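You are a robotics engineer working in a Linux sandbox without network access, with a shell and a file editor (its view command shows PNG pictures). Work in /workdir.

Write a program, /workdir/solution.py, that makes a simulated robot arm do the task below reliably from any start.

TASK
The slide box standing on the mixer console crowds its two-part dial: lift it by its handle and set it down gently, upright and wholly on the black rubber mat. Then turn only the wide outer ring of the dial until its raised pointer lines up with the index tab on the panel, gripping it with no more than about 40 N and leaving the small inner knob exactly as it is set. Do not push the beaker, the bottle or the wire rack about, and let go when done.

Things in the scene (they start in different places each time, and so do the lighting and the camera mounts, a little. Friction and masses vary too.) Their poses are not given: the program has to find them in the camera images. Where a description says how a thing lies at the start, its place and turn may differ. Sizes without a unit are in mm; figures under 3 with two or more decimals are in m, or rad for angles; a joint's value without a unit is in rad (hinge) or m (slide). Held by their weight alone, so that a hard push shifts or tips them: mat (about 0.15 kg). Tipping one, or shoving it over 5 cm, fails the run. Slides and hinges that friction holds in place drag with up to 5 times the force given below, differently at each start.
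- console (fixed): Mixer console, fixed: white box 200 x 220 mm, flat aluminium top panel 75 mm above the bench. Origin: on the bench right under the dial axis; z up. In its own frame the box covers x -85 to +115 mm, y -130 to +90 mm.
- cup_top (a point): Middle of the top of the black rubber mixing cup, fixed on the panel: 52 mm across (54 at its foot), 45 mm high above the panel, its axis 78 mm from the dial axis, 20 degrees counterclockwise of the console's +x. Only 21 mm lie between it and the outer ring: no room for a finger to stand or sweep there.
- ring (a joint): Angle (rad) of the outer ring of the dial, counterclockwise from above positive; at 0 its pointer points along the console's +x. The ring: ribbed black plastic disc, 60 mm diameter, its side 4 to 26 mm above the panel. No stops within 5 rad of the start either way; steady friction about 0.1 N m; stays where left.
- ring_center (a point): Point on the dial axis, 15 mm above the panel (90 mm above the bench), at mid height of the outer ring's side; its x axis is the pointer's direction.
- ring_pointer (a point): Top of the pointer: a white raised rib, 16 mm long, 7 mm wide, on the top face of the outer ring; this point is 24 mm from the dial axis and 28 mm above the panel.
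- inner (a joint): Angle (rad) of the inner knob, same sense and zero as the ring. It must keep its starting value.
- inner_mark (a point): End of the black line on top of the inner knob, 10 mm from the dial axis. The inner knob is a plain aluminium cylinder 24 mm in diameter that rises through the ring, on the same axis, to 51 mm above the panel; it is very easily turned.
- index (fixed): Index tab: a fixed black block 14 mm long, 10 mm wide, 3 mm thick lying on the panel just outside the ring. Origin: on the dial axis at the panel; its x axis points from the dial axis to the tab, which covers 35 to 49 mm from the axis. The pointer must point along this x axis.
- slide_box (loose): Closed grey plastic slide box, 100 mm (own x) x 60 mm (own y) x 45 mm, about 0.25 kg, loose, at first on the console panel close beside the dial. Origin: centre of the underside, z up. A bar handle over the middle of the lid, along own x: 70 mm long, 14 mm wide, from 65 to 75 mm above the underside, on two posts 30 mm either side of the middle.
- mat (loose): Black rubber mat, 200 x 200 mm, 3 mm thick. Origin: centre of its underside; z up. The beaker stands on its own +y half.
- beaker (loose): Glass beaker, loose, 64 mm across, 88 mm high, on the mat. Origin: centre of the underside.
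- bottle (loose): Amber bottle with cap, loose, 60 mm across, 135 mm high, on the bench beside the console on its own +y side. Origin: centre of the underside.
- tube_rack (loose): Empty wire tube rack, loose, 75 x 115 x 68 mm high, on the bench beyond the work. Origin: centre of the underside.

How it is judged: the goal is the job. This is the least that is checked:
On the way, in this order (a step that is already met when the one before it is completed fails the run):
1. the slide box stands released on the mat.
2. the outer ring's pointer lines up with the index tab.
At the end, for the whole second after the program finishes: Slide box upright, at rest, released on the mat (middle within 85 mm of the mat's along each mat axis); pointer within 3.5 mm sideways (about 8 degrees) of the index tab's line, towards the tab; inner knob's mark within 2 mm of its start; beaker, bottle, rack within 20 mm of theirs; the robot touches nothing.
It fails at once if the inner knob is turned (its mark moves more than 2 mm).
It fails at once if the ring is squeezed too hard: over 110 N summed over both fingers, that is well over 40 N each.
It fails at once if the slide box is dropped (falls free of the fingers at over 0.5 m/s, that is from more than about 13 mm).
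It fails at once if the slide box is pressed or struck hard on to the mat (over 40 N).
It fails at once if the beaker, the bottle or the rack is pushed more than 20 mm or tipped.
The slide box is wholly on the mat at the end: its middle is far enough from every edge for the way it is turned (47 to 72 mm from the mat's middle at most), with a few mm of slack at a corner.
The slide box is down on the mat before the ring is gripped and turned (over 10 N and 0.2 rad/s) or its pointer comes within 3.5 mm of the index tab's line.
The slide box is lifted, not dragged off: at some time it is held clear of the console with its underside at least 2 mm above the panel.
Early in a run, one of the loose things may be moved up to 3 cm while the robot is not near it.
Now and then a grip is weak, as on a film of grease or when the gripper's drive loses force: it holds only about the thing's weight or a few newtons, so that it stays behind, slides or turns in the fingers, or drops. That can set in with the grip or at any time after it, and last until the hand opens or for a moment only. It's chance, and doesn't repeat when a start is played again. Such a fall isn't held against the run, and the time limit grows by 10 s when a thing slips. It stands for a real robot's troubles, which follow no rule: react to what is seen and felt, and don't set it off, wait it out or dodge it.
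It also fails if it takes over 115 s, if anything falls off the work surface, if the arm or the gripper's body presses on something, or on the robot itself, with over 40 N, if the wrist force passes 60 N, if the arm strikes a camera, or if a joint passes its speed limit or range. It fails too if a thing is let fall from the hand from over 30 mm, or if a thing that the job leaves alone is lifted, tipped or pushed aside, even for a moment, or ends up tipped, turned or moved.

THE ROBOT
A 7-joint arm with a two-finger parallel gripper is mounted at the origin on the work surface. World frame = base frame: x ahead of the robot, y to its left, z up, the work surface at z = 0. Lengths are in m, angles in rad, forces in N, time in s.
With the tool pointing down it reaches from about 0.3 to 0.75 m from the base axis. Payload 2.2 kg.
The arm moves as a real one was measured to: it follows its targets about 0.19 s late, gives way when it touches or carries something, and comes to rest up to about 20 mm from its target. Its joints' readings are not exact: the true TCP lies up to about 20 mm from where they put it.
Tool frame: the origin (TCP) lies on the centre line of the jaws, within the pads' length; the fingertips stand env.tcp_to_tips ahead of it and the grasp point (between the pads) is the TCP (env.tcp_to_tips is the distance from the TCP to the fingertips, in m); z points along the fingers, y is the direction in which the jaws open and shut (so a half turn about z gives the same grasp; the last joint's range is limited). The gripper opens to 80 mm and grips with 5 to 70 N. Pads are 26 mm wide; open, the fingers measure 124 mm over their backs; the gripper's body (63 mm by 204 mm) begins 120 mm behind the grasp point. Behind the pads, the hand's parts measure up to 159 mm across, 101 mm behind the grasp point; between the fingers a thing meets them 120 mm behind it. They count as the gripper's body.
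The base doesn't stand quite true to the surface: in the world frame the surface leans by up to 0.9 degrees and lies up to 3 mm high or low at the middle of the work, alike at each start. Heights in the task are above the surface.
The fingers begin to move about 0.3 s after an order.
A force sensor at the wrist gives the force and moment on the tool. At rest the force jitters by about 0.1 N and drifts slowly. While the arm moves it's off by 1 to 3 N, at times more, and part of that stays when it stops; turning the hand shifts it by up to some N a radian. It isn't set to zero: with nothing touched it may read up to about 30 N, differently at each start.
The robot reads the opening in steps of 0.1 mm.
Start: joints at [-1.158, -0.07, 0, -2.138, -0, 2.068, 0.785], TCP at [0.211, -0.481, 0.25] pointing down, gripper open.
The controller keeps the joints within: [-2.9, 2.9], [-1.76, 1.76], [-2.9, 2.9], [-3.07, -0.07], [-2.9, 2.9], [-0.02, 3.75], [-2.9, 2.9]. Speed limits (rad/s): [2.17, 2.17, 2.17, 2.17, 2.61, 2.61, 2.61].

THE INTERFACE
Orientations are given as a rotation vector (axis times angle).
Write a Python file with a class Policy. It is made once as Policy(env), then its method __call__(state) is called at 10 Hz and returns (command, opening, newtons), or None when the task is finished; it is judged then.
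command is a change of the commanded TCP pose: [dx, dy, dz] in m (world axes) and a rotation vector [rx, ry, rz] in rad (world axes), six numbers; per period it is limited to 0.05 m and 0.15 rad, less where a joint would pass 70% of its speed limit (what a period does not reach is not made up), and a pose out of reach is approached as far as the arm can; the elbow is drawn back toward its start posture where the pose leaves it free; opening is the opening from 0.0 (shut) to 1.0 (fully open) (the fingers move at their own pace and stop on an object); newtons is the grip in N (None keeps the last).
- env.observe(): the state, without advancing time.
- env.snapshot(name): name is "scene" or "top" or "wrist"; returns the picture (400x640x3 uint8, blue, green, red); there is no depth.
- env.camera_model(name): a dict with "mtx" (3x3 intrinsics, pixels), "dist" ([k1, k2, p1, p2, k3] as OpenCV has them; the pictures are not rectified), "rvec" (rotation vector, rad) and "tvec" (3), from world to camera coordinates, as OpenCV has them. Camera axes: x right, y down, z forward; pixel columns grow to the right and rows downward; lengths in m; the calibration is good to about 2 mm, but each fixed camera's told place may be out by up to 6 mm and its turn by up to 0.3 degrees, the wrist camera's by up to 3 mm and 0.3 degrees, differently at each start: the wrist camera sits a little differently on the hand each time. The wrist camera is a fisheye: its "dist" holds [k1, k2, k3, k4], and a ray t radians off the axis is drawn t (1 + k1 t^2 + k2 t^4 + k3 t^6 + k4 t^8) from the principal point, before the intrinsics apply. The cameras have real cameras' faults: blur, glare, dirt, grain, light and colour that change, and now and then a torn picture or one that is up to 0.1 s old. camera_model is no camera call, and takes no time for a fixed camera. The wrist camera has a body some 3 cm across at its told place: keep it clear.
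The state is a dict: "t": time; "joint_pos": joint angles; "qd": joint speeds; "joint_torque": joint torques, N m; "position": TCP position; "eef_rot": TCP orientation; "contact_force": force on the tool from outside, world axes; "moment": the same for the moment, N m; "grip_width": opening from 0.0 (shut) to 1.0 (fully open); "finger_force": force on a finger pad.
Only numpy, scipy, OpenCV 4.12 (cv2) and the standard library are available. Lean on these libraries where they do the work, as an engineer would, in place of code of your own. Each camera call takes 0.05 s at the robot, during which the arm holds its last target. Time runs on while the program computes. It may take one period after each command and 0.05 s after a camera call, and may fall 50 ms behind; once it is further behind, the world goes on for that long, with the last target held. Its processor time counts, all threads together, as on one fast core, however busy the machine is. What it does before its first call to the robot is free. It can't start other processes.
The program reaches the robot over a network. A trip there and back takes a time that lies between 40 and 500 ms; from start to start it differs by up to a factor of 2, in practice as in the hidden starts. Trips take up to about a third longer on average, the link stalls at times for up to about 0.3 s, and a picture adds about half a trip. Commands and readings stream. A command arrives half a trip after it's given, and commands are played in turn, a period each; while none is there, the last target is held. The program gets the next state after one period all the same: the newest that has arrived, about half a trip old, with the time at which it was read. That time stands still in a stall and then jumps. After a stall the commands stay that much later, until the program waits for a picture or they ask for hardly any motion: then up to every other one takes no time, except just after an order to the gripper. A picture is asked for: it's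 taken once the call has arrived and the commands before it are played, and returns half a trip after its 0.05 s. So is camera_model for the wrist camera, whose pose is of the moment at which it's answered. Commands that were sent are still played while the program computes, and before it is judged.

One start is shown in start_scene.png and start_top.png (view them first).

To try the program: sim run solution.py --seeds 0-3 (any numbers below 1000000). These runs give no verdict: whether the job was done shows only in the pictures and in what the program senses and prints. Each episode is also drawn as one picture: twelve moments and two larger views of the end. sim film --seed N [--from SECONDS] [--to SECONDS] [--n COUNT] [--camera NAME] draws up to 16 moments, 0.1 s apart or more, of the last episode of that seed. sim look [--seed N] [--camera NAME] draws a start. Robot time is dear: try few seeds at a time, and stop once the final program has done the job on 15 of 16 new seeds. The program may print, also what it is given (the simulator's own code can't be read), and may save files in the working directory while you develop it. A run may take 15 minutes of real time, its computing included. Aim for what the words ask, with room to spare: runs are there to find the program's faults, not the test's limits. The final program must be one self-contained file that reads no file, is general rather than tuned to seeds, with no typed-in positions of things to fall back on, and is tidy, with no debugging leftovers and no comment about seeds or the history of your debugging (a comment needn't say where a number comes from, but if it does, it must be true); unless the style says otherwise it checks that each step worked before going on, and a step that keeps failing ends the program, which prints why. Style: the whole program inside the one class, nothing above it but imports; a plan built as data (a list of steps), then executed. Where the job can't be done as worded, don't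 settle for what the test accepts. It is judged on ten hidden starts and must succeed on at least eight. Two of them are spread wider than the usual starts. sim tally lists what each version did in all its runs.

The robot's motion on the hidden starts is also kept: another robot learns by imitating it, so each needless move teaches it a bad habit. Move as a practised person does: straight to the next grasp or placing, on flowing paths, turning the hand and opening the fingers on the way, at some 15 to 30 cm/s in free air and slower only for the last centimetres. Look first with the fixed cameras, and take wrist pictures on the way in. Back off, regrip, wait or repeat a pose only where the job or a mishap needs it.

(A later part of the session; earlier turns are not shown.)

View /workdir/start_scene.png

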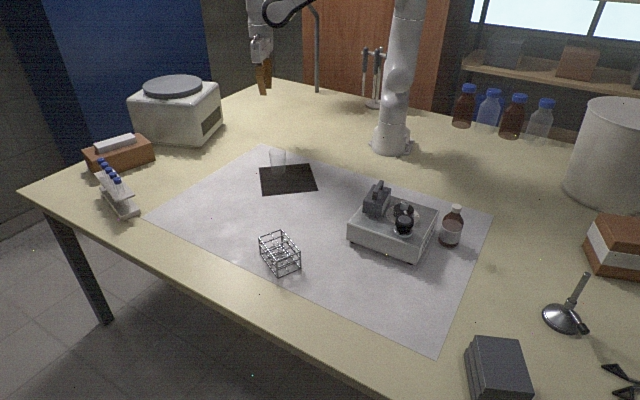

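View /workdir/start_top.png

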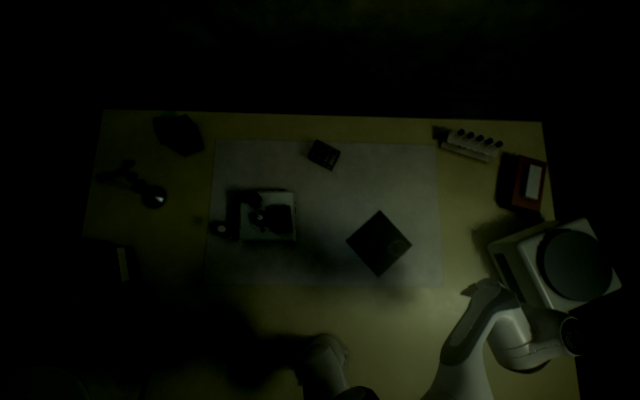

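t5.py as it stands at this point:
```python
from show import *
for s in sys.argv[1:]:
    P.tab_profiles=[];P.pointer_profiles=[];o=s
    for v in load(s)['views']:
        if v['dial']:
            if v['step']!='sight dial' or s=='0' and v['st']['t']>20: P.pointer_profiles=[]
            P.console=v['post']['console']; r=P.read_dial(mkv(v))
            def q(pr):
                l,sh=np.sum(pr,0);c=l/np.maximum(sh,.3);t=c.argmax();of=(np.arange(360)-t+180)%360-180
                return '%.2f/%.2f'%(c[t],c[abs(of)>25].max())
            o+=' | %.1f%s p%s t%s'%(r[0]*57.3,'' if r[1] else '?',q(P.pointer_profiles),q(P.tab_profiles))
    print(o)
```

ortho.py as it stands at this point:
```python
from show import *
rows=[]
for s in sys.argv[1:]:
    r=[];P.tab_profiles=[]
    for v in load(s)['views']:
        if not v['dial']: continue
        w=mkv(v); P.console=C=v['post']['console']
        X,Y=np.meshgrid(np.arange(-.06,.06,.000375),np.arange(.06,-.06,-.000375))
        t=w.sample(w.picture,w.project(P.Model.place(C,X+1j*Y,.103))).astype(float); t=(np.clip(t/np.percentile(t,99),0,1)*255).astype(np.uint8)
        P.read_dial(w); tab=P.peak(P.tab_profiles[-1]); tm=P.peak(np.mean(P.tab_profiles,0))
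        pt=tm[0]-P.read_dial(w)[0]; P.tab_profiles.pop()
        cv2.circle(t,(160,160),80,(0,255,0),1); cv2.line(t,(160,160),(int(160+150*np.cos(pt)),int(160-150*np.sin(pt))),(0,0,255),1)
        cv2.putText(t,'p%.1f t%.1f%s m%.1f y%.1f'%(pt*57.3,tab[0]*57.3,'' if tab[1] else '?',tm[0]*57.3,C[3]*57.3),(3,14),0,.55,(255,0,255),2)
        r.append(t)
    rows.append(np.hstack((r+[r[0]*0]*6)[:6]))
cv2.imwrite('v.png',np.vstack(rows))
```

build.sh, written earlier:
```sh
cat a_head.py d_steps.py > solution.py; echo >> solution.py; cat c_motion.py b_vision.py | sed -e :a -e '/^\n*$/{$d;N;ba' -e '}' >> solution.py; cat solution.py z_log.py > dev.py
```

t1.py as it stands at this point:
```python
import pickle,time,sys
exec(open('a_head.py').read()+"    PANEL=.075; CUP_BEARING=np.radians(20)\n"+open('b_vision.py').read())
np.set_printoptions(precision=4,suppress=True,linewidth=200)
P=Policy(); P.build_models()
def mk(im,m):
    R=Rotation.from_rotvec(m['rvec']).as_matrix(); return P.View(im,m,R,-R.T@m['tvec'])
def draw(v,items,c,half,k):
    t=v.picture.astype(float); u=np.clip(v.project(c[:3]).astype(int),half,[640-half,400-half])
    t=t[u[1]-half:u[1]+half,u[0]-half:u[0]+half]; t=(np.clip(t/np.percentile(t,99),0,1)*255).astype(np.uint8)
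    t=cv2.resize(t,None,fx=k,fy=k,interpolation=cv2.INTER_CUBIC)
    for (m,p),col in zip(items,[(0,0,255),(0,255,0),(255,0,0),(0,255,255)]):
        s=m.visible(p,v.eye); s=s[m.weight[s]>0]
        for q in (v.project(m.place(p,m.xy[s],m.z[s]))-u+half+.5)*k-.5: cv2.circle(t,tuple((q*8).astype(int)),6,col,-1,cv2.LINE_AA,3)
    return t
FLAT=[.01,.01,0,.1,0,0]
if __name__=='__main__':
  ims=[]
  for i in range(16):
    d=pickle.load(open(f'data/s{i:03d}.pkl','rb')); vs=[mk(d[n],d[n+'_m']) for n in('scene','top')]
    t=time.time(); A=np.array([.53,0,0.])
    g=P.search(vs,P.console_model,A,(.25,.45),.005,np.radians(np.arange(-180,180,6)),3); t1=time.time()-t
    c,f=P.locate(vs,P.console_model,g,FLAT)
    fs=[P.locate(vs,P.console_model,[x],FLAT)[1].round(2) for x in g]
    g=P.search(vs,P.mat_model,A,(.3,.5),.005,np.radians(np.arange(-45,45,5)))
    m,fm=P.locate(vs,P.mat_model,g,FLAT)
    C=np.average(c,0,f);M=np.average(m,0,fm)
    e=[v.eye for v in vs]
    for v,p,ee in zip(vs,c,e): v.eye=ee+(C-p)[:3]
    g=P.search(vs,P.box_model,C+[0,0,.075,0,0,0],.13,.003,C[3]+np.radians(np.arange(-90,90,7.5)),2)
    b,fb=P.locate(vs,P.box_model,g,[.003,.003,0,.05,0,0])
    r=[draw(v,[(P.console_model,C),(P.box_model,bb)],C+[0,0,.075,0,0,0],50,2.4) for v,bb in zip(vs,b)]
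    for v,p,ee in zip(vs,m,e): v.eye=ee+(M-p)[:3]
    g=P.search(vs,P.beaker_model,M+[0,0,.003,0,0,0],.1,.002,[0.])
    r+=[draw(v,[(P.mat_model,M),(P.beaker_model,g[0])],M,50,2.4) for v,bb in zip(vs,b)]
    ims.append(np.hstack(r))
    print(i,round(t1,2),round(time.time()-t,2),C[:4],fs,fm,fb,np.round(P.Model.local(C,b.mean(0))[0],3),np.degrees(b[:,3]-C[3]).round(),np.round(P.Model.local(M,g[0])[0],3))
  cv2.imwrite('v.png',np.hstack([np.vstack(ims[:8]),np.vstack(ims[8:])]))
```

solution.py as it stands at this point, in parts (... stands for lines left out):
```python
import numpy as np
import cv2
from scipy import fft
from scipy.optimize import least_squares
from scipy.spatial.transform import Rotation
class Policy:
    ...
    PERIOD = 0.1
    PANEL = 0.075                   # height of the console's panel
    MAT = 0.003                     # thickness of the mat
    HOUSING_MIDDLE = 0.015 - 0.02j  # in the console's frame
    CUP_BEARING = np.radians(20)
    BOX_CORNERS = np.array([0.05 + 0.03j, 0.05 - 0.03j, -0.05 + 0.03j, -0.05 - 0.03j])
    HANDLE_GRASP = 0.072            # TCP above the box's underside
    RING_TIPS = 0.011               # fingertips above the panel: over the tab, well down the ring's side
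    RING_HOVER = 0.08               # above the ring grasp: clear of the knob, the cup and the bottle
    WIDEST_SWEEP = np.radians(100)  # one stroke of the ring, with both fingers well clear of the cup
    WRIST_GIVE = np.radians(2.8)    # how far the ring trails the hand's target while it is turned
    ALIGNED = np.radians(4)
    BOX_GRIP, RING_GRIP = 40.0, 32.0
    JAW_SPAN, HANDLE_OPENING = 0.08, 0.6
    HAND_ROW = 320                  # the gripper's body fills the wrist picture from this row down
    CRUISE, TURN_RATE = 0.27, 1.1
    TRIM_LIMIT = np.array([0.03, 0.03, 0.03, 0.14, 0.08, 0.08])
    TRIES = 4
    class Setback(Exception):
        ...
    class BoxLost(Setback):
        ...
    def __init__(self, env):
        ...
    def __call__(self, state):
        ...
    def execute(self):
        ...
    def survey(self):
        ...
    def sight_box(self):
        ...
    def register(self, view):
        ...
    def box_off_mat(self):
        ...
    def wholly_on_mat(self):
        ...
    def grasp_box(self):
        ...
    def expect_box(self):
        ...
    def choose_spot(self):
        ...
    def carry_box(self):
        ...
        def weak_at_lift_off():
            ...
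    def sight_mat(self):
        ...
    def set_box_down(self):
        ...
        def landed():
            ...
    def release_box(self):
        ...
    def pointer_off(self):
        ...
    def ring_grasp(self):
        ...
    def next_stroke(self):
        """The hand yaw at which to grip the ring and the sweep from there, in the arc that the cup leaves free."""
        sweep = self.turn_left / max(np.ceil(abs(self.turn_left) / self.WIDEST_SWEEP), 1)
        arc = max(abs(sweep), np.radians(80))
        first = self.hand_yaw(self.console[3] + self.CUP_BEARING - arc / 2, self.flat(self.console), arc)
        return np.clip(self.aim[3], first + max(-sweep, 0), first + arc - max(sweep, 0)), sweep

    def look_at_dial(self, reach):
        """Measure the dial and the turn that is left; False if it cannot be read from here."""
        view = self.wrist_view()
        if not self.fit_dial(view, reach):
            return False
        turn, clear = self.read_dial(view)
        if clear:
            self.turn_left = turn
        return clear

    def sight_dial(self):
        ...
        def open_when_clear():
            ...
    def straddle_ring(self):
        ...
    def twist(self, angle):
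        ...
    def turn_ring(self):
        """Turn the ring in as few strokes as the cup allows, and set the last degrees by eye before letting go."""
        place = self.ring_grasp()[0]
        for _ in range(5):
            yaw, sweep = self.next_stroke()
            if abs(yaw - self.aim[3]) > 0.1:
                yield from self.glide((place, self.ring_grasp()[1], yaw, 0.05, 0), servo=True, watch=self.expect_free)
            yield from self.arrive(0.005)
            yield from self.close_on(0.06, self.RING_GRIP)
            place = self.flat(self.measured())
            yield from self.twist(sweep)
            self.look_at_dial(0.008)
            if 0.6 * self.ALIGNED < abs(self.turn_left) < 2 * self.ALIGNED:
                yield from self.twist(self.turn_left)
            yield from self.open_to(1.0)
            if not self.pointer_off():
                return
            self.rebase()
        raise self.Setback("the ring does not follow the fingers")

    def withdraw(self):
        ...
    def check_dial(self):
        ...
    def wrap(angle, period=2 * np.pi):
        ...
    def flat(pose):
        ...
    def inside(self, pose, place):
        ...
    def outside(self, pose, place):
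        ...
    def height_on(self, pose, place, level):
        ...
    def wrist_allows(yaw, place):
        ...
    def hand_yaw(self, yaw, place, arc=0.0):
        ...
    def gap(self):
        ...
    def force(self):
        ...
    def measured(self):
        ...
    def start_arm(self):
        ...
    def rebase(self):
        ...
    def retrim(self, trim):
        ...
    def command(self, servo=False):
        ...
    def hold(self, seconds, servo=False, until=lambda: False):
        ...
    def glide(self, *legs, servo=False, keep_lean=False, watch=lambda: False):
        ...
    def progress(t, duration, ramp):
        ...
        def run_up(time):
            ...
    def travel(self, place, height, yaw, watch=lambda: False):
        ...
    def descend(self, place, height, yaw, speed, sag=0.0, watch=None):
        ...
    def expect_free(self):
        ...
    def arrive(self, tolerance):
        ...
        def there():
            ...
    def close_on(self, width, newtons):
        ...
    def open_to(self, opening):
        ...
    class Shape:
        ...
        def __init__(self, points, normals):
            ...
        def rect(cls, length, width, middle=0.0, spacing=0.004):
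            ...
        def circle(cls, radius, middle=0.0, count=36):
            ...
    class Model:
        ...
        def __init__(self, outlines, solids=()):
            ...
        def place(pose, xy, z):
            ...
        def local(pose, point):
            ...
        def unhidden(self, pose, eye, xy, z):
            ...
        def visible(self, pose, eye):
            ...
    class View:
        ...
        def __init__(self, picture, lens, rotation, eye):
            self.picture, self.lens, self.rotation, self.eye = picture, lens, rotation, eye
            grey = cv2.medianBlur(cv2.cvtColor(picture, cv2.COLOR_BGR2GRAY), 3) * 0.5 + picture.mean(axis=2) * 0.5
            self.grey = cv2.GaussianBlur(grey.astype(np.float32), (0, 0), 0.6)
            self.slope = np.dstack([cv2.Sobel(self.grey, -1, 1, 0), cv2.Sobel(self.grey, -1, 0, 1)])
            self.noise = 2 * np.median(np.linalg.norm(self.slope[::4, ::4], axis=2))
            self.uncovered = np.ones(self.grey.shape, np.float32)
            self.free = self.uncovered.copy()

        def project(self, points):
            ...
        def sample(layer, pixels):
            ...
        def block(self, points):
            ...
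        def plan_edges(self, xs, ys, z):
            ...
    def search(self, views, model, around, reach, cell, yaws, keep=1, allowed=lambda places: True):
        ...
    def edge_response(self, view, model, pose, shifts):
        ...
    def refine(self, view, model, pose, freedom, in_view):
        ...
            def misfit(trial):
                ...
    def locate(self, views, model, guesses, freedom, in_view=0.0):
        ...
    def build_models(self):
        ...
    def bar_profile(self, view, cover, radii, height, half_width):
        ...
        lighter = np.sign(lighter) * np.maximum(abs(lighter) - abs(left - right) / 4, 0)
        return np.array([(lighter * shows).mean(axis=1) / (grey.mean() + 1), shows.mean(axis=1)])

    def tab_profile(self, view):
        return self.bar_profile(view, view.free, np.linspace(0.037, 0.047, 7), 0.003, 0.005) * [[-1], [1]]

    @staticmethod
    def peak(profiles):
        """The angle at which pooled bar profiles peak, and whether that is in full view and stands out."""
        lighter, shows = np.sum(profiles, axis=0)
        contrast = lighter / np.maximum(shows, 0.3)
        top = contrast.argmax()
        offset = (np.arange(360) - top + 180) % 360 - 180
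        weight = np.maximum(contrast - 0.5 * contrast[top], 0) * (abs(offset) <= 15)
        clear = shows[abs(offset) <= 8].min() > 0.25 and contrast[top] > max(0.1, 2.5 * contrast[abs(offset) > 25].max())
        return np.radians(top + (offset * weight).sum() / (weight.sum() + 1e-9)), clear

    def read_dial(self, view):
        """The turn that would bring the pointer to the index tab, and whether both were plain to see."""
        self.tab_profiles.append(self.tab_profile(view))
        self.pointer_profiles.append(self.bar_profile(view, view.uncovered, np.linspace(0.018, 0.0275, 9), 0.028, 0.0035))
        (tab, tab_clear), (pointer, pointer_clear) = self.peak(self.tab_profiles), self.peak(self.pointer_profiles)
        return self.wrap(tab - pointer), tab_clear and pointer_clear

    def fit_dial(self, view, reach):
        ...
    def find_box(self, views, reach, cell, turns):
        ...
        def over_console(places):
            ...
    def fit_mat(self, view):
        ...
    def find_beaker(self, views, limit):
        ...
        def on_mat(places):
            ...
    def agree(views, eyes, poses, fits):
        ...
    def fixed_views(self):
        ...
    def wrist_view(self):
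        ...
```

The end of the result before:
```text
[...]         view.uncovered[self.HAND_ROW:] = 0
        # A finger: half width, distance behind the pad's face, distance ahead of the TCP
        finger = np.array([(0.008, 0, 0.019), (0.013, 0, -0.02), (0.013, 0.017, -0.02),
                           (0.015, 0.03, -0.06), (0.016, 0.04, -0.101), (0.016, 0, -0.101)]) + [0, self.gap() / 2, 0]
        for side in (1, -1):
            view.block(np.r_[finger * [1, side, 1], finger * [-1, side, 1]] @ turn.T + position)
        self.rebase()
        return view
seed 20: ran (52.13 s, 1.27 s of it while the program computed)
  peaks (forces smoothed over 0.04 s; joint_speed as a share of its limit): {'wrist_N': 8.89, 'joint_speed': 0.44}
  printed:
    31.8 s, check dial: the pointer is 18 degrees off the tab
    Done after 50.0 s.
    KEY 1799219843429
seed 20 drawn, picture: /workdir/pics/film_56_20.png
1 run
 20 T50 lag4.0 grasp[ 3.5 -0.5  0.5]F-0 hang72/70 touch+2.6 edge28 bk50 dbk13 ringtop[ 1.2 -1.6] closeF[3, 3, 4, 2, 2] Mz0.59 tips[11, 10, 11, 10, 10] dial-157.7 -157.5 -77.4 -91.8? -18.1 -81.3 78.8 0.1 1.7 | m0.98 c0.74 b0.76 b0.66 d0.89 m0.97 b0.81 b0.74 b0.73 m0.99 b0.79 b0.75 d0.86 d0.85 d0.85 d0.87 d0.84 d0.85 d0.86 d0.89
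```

```bash
cd /workdir; python3 t5.py 20 21 24 26 27; python3 ortho.py 20 24 26
```

View /workdir/v.png

```text
20 | -158.1 p2.35/0.02 t0.74/0.08 | -157.6 p2.09/0.01 t0.69/0.07 | -77.5 p1.82/0.03 t0.74/0.07 | -92.0? p0.12/0.09 t0.77/0.07 | -18.2 p2.66/0.05 t0.76/0.07 | -81.3 p0.14/0.04 t0.74/0.07 | 78.7 p1.61/0.18 t0.75/0.07 | 0.0 p0.72/0.05 t0.75/0.07 | 1.7 p2.77/0.01 t0.75/0.06
21 | -101.0 p1.93/0.05 t0.42/0.10 | -100.7 p2.15/0.01 t0.49/0.07 | 0.6? p0.24/0.08 t0.49/0.08 | 0.7 p1.21/0.04 t0.49/0.07
24 | -141.1 p1.39/0.02 t0.40/0.09 | -139.9 p1.52/0.02 t0.46/0.06 | -67.1 p1.08/0.05 t0.46/0.07 | -2.0? p1.50/0.06 t0.46/0.08 | -1.8 p1.19/0.04 t0.43/0.07
26 | -111.4 p0.53/0.01 t0.38/0.09 | -110.4 p0.48/0.01 t0.37/0.05 | -56.5 p0.31/0.03 t0.37/0.05 | -0.3? p0.20/0.02 t0.37/0.05 | 1.3 p1.21/0.04 t0.45/0.05
27 | -163.8? p1.34/0.63 t0.08/0.04 | -91.8 p1.49/0.27 t0.44/0.05 | -0.7? p0.57/0.05 t0.44/0.07 | -0.4 p0.99/0.02 t0.42/0.07
Traceback (most recent call last):
  File "/workdir/ortho.py", line 10, in <module>
    P.read_dial(w); tab=P.peak(P.tab_profiles[-1]); tm=P.peak(np.mean(P.tab_profiles,0))
    ~~~~~~~~~~~^^^
  File "<string>", line 780, in read_dial
AttributeError: 'Policy' object has no attribute 'pointer_profiles'
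```

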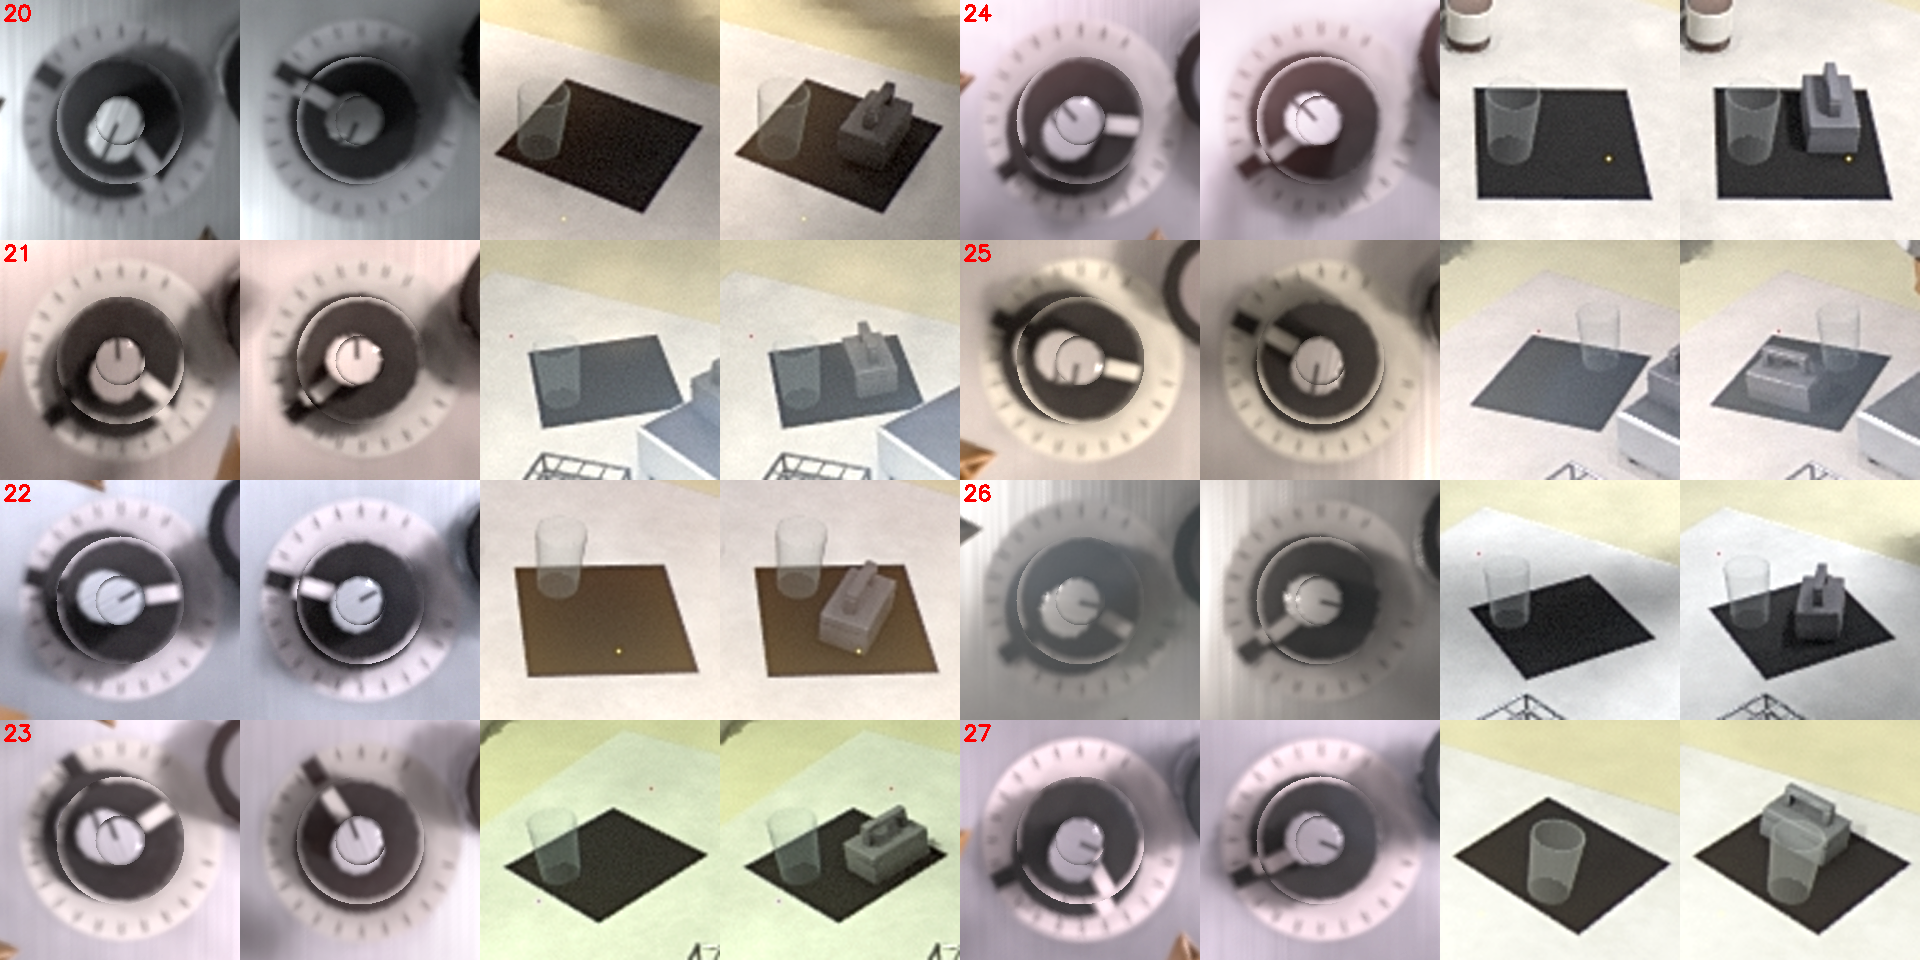

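```bash
cd /workdir; python3 - <<'E'
def sub(f,*pairs):
    s=open(f).read()
    for a,b in pairs:
        assert a in s,(f,a); s=s.replace(a,b)
    open(f,'w').write(s)
sub('b_vision.py',("def peak(profiles):","def peak(profiles, faintest):"),
("        clear = shows[abs(offset) <= 8].min() > 0.25 and contrast[top] > max(0.1, 2.5 * contrast[abs(offset) > 25].max())\n",
 "        rival = contrast[abs(offset) > 25].max()\n        clear = shows[abs(offset) <= 8].min() > 0.25 and contrast[top] > max(faintest, 2.5 * rival)\n"),
("        (tab, tab_clear), (pointer, pointer_clear) = self.peak(self.tab_profiles), self.peak(self.pointer_profiles)\n",
 "        tab, tab_clear = self.peak(self.tab_profiles, 0.1)\n        # Closed fingers leave faint streaks on the ring's rim that could pass for a hidden pointer.\n        pointer, pointer_clear = self.peak(self.pointer_profiles, 0.3 if self.opening == 0 else 0.1)\n"),
("self.picture, self.lens, self.rotation, self.eye = picture, lens, rotation, eye","self.lens, self.rotation, self.eye = lens, rotation, eye"))
sub('d_steps.py',('''    def look_at_dial(self, reach):
        """Measure the dial and the turn that is left; False if it cannot be read from here."""''','''    def look_at_dial(self, reach, swept=None):
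        """Measure the dial and the turn that is left; False if it cannot be read from here.

        After a sweep the pointer must lie on the arc swept: at its end, or short of it if the fingers slipped.
        """'''),
("""        if clear:
            self.turn_left = turn
""","""        if swept is not None:
            clear = clear and abs(self.wrap(turn - self.turn_left - swept / 2)) < abs(swept) / 2 + 0.2
        if clear:
            self.turn_left = turn
"""),("self.look_at_dial(0.008)","self.look_at_dial(0.008, sweep)"))
E
sh build.sh; cp solution.py final_v1.py; sim run solution.py --seeds 100-107 | tee f1.txt
```

```text
seed 100: ran (33.17 s, 0.88 s of it while the program computed)
  peaks (forces smoothed over 0.04 s; joint_speed as a share of its limit): {'wrist_N': 7.86, 'joint_speed': 0.43}
  printed:
    Done after 31.6 s.
seed 101: ran (31.51 s, 0.87 s of it while the program computed)
  peaks (forces smoothed over 0.04 s; joint_speed as a share of its limit): {'wrist_N': 5.5, 'joint_speed': 0.42}
  printed:
    Done after 30.0 s.
seed 102: ran (37.71 s, 1.42 s of it while the program computed)
  peaks (forces smoothed over 0.04 s; joint_speed as a share of its limit): {'wrist_N': 10.36, 'joint_speed': 0.43}
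  printed:
    8.9 s, carry box: the grip has gone weak
    Done after 36.2 s.
seed 103: ran (32.42 s, 0.88 s of it while the program computed)
  peaks (forces smoothed over 0.04 s; joint_speed as a share of its limit): {'wrist_N': 9.17, 'joint_speed': 0.41}
  printed:
    Done after 31.0 s.
seed 104: ran (36.4 s, 1.06 s of it while the program computed)
  peaks (forces smoothed over 0.04 s; joint_speed as a share of its limit): {'wrist_N': 7.67, 'joint_speed': 0.42}
  printed:
    Done after 34.9 s.
seed 105: ran (33.27 s, 0.89 s of it while the program computed)
  peaks (forces smoothed over 0.04 s; joint_speed as a share of its limit): {'wrist_N': 5.79, 'joint_speed': 0.4}
  printed:
    Done after 31.8 s.
seed 106: ran (27.32 s, 0.81 s of it while the program computed)
  peaks (forces smoothed over 0.04 s; joint_speed as a share of its limit): {'wrist_N': 7.82, 'joint_speed': 0.42}
  printed:
    Done after 25.9 s.
seed 107: ran (33.58 s, 1.04 s of it while the program computed)
  peaks (forces smoothed over 0.04 s; joint_speed as a share of its limit): {'wrist_N': 7.05, 'joint_speed': 0.42}
  printed:
    Done after 32.1 s.
seed 100 drawn, picture: /workdir/pics/film_64_100.png
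seed 101 drawn, picture: /workdir/pics/film_64_101.png
seed 102 drawn, picture: /workdir/pics/film_64_102.png
seed 103 drawn, picture: /workdir/pics/film_64_103.png
seed 104 drawn, picture: /workdir/pics/film_64_104.png
seed 105 drawn, picture: /workdir/pics/film_64_105.png
seed 106 drawn, picture: /workdir/pics/film_64_106.png
seed 107 drawn, picture: /workdir/pics/film_64_107.png
8 run
```

```bash
cd /workdir; sim run solution.py --seeds 108-115 | tee f2.txt
```

View /workdir/pics/film_64_102.png

```text
seed 108: ran (34.13 s, 0.97 s of it while the program computed)
  peaks (forces smoothed over 0.04 s; joint_speed as a share of its limit): {'wrist_N': 10.2, 'joint_speed': 0.43}
  printed:
    Done after 32.7 s.
seed 109: ran (32.32 s, 0.95 s of it while the program computed)
  peaks (forces smoothed over 0.04 s; joint_speed as a share of its limit): {'wrist_N': 6.21, 'joint_speed': 0.43}
  printed:
    Done after 30.9 s.
seed 110: ran (26.52 s, 1.01 s of it while the program computed)
  peaks (forces smoothed over 0.04 s; joint_speed as a share of its limit): {'wrist_N': 7.13, 'joint_speed': 0.42}
  printed:
    Done after 25.1 s.
seed 111: ran (31.47 s, 1.07 s of it while the program computed)
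  peaks (forces smoothed over 0.04 s; joint_speed as a share of its limit): {'wrist_N': 6.6, 'joint_speed': 0.42}
  printed:
    Done after 30.0 s.
seed 112: ran (31.99 s, 0.91 s of it while the program computed)
  peaks (forces smoothed over 0.04 s; joint_speed as a share of its limit): {'wrist_N': 8.61, 'joint_speed': 0.41}
  printed:
    Done after 30.5 s.
seed 113: ran (27.63 s, 0.87 s of it while the program computed)
  peaks (forces smoothed over 0.04 s; joint_speed as a share of its limit): {'wrist_N': 9.25, 'joint_speed': 0.44}
  printed:
    Done after 26.2 s.
seed 114: ran (35.29 s, 1.02 s of it while the program computed)
  peaks (forces smoothed over 0.04 s; joint_speed as a share of its limit): {'wrist_N': 8.27, 'joint_speed': 0.42}
  printed:
    7.4 s, carry box: the grip has gone weak
    Done after 33.8 s.
seed 115: ran (30.92 s, 1.2 s of it while the program computed)
  peaks (forces smoothed over 0.04 s; joint_speed as a share of its limit): {'wrist_N': 10.54, 'joint_speed': 0.41}
  printed:
    Done after 29.4 s.
seed 108 drawn, picture: /workdir/pics/film_72_108.png
seed 109 drawn, picture: /workdir/pics/film_72_109.png
seed 110 drawn, picture: /workdir/pics/film_72_110.png
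seed 111 drawn, picture: /workdir/pics/film_72_111.png
seed 112 drawn, picture: /workdir/pics/film_72_112.png
seed 113 drawn, picture: /workdir/pics/film_72_113.png
seed 114 drawn, picture: /workdir/pics/film_72_114.png
seed 115 drawn, picture: /workdir/pics/film_72_115.png
8 run
```

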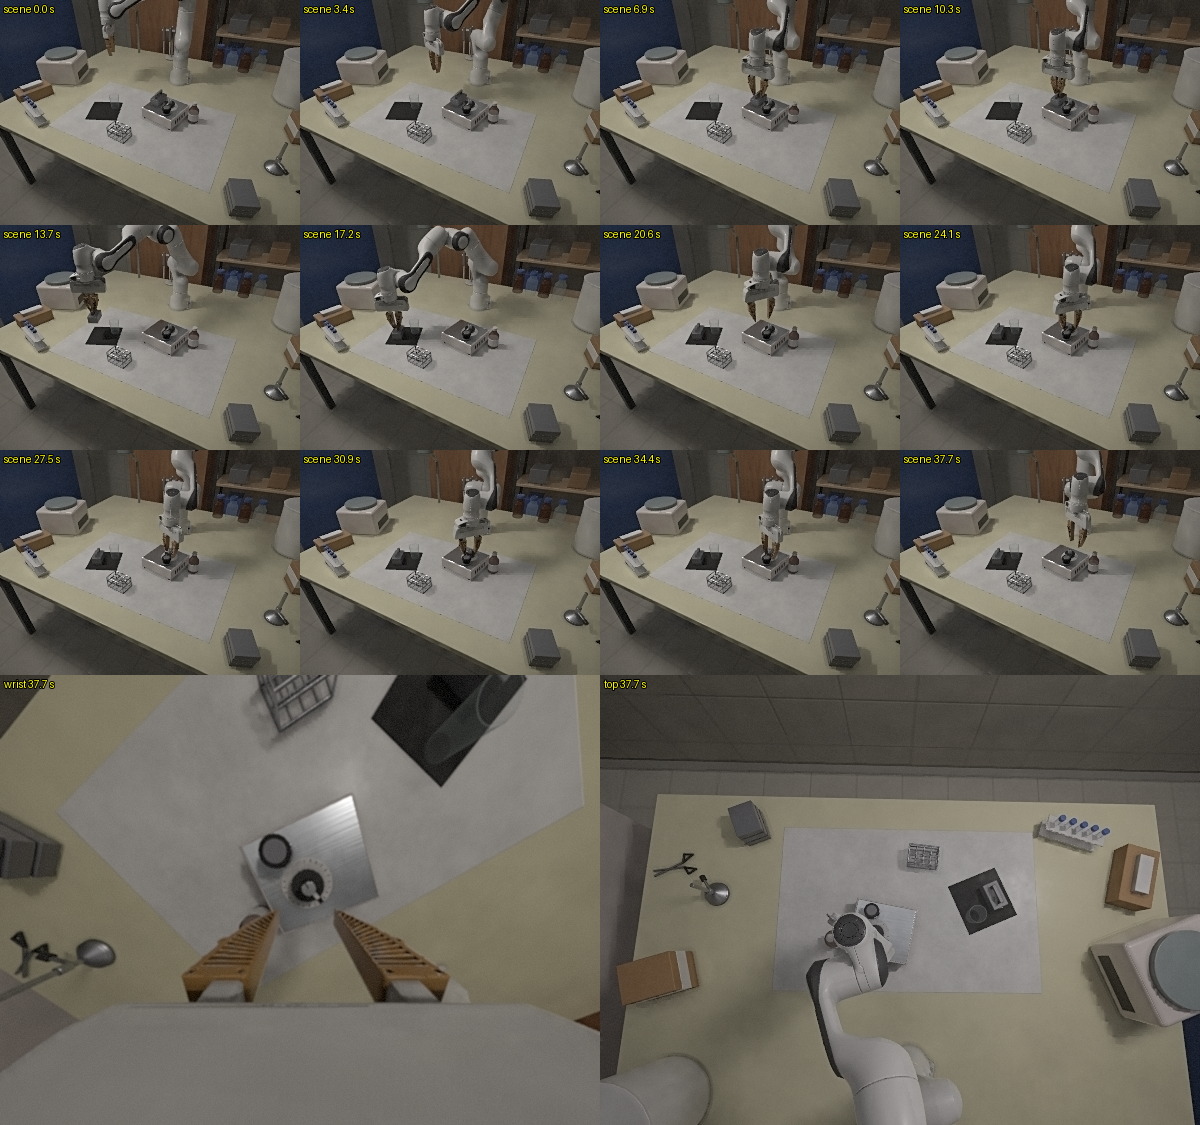

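```bash
cd /workdir; python3 - <<'E'
import cv2,glob,numpy as np
T=[]
for s in range(100,116):
    im=cv2.imread(glob.glob(f'pics/film_*_{s}.png')[0])
    def n(t): t=t.astype(float); return (np.clip(t/np.percentile(t,99),0,1)*255).astype(np.uint8)
    a=cv2.resize(n(im[845:925,268:348]),(240,240),interpolation=cv2.INTER_CUBIC)
    b=cv2.resize(n(im[820:1000,765:1050]),(380,240),interpolation=cv2.INTER_CUBIC)
    cv2.putText(a,str(s),(3,20),0,.7,(0,0,255),2); T.append(np.hstack([a,b]))
T+=[T[0]*0]*2
cv2.imwrite('v.png',np.vstack([np.hstack(T[i:i+3]) for i in range(0,18,3)]))
E
sim tally | tail -30; cmp solution.py final_v1.py; grep -n -i -E "seed|debug|pickle|open\(" solution.py
```

View /workdir/v.png

```text
version 1, probe0.py: 2 runs, on seeds 0-1; peak wrist force 0 N, highest fall 0 mm, largest shift of a thing to be left alone 0 mm
version 2, probe0.py: 16 runs, on seeds 0-15; peak wrist force 0 N, highest fall 0 mm, largest shift of a thing to be left alone 0 mm
version 3, probe1.py: 4 runs, on seeds 0-3; peak wrist force 1 N, highest fall 0 mm, largest shift of a thing to be left alone 0 mm
version 4, dev.py: 1 runs, on seeds 0; peak wrist force 11 N, highest fall 0 mm, largest shift of a thing to be left alone 0 mm
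version 5, dev.py: 4 runs, on seeds 1-4; peak wrist force 10 N, highest fall 0 mm, largest shift of a thing to be left alone 0 mm
version 6, dev.py: 8 runs, on seeds 5-12; peak wrist force 10 N, highest fall 0 mm, largest shift of a thing to be left alone 0 mm
version 7, dev.py: 8 runs, on seeds 6,11-17; peak wrist force 10 N, highest fall 0 mm, largest shift of a thing to be left alone 0 mm
version 8, drop.py: 3 runs, on seeds 15-17; peak wrist force 7 N, highest fall 92 mm, largest shift of a thing to be left alone 3 mm
version 9, drop.py: 1 runs, on seeds 18; peak wrist force 8 N, highest fall 0 mm, largest shift of a thing to be left alone 0 mm
version 10, dev.py: 8 runs, on seeds 20-27; peak wrist force 11 N, highest fall 0 mm, largest shift of a thing to be left alone 0 mm
version 11, drop.py: 1 runs, on seeds 20; peak wrist force 9 N, highest fall 0 mm, largest shift of a thing to be left alone 0 mm
version 12, solution.py as it stands: 16 runs, on seeds 100-115; peak wrist force 10 N, highest fall 0 mm, largest shift of a thing to be left alone 0 mm
```

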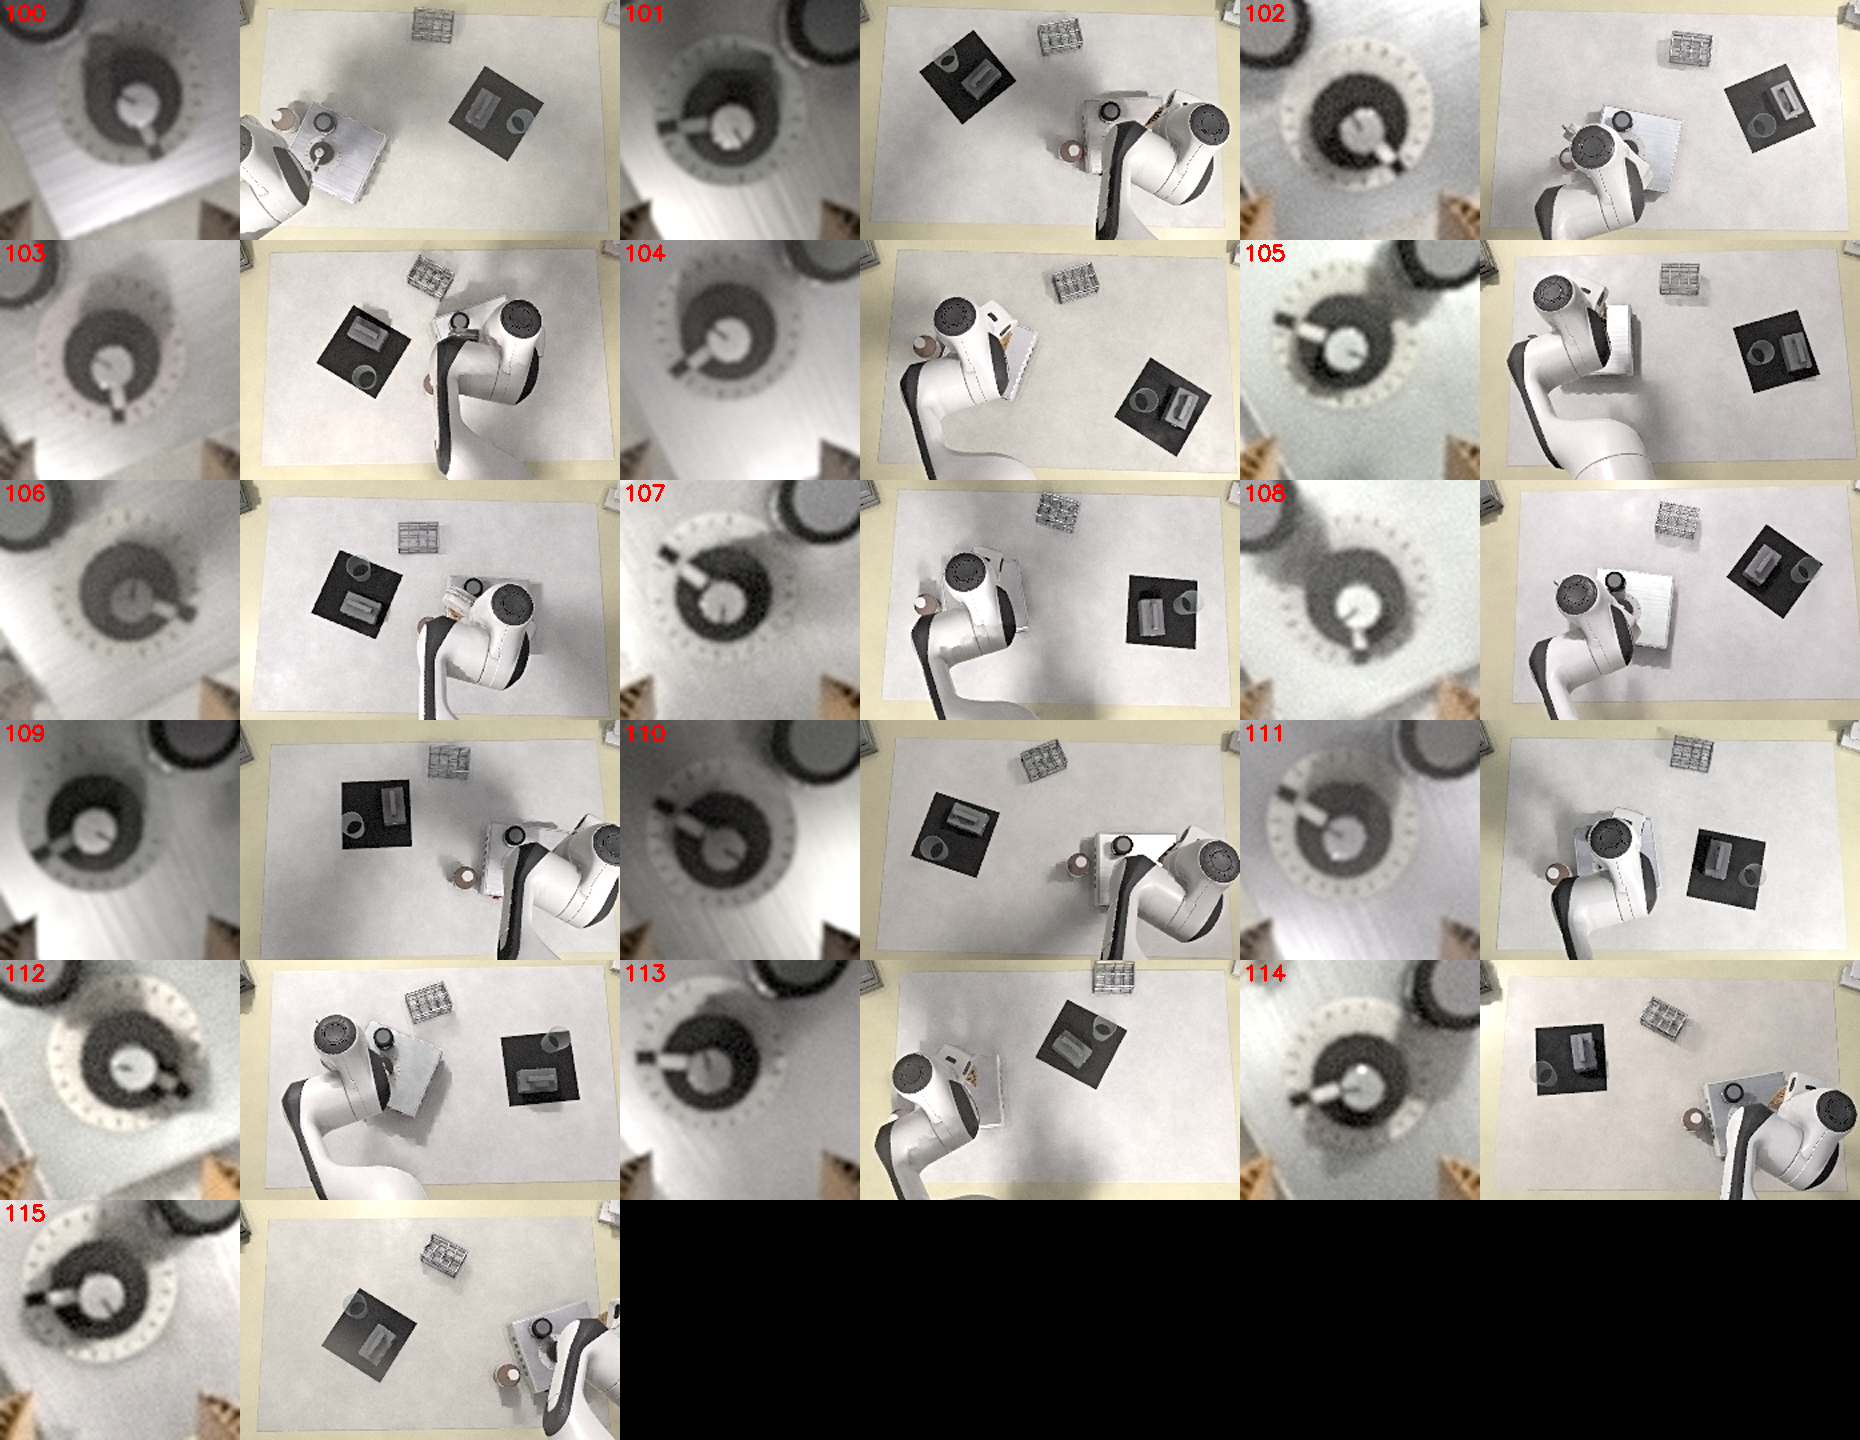

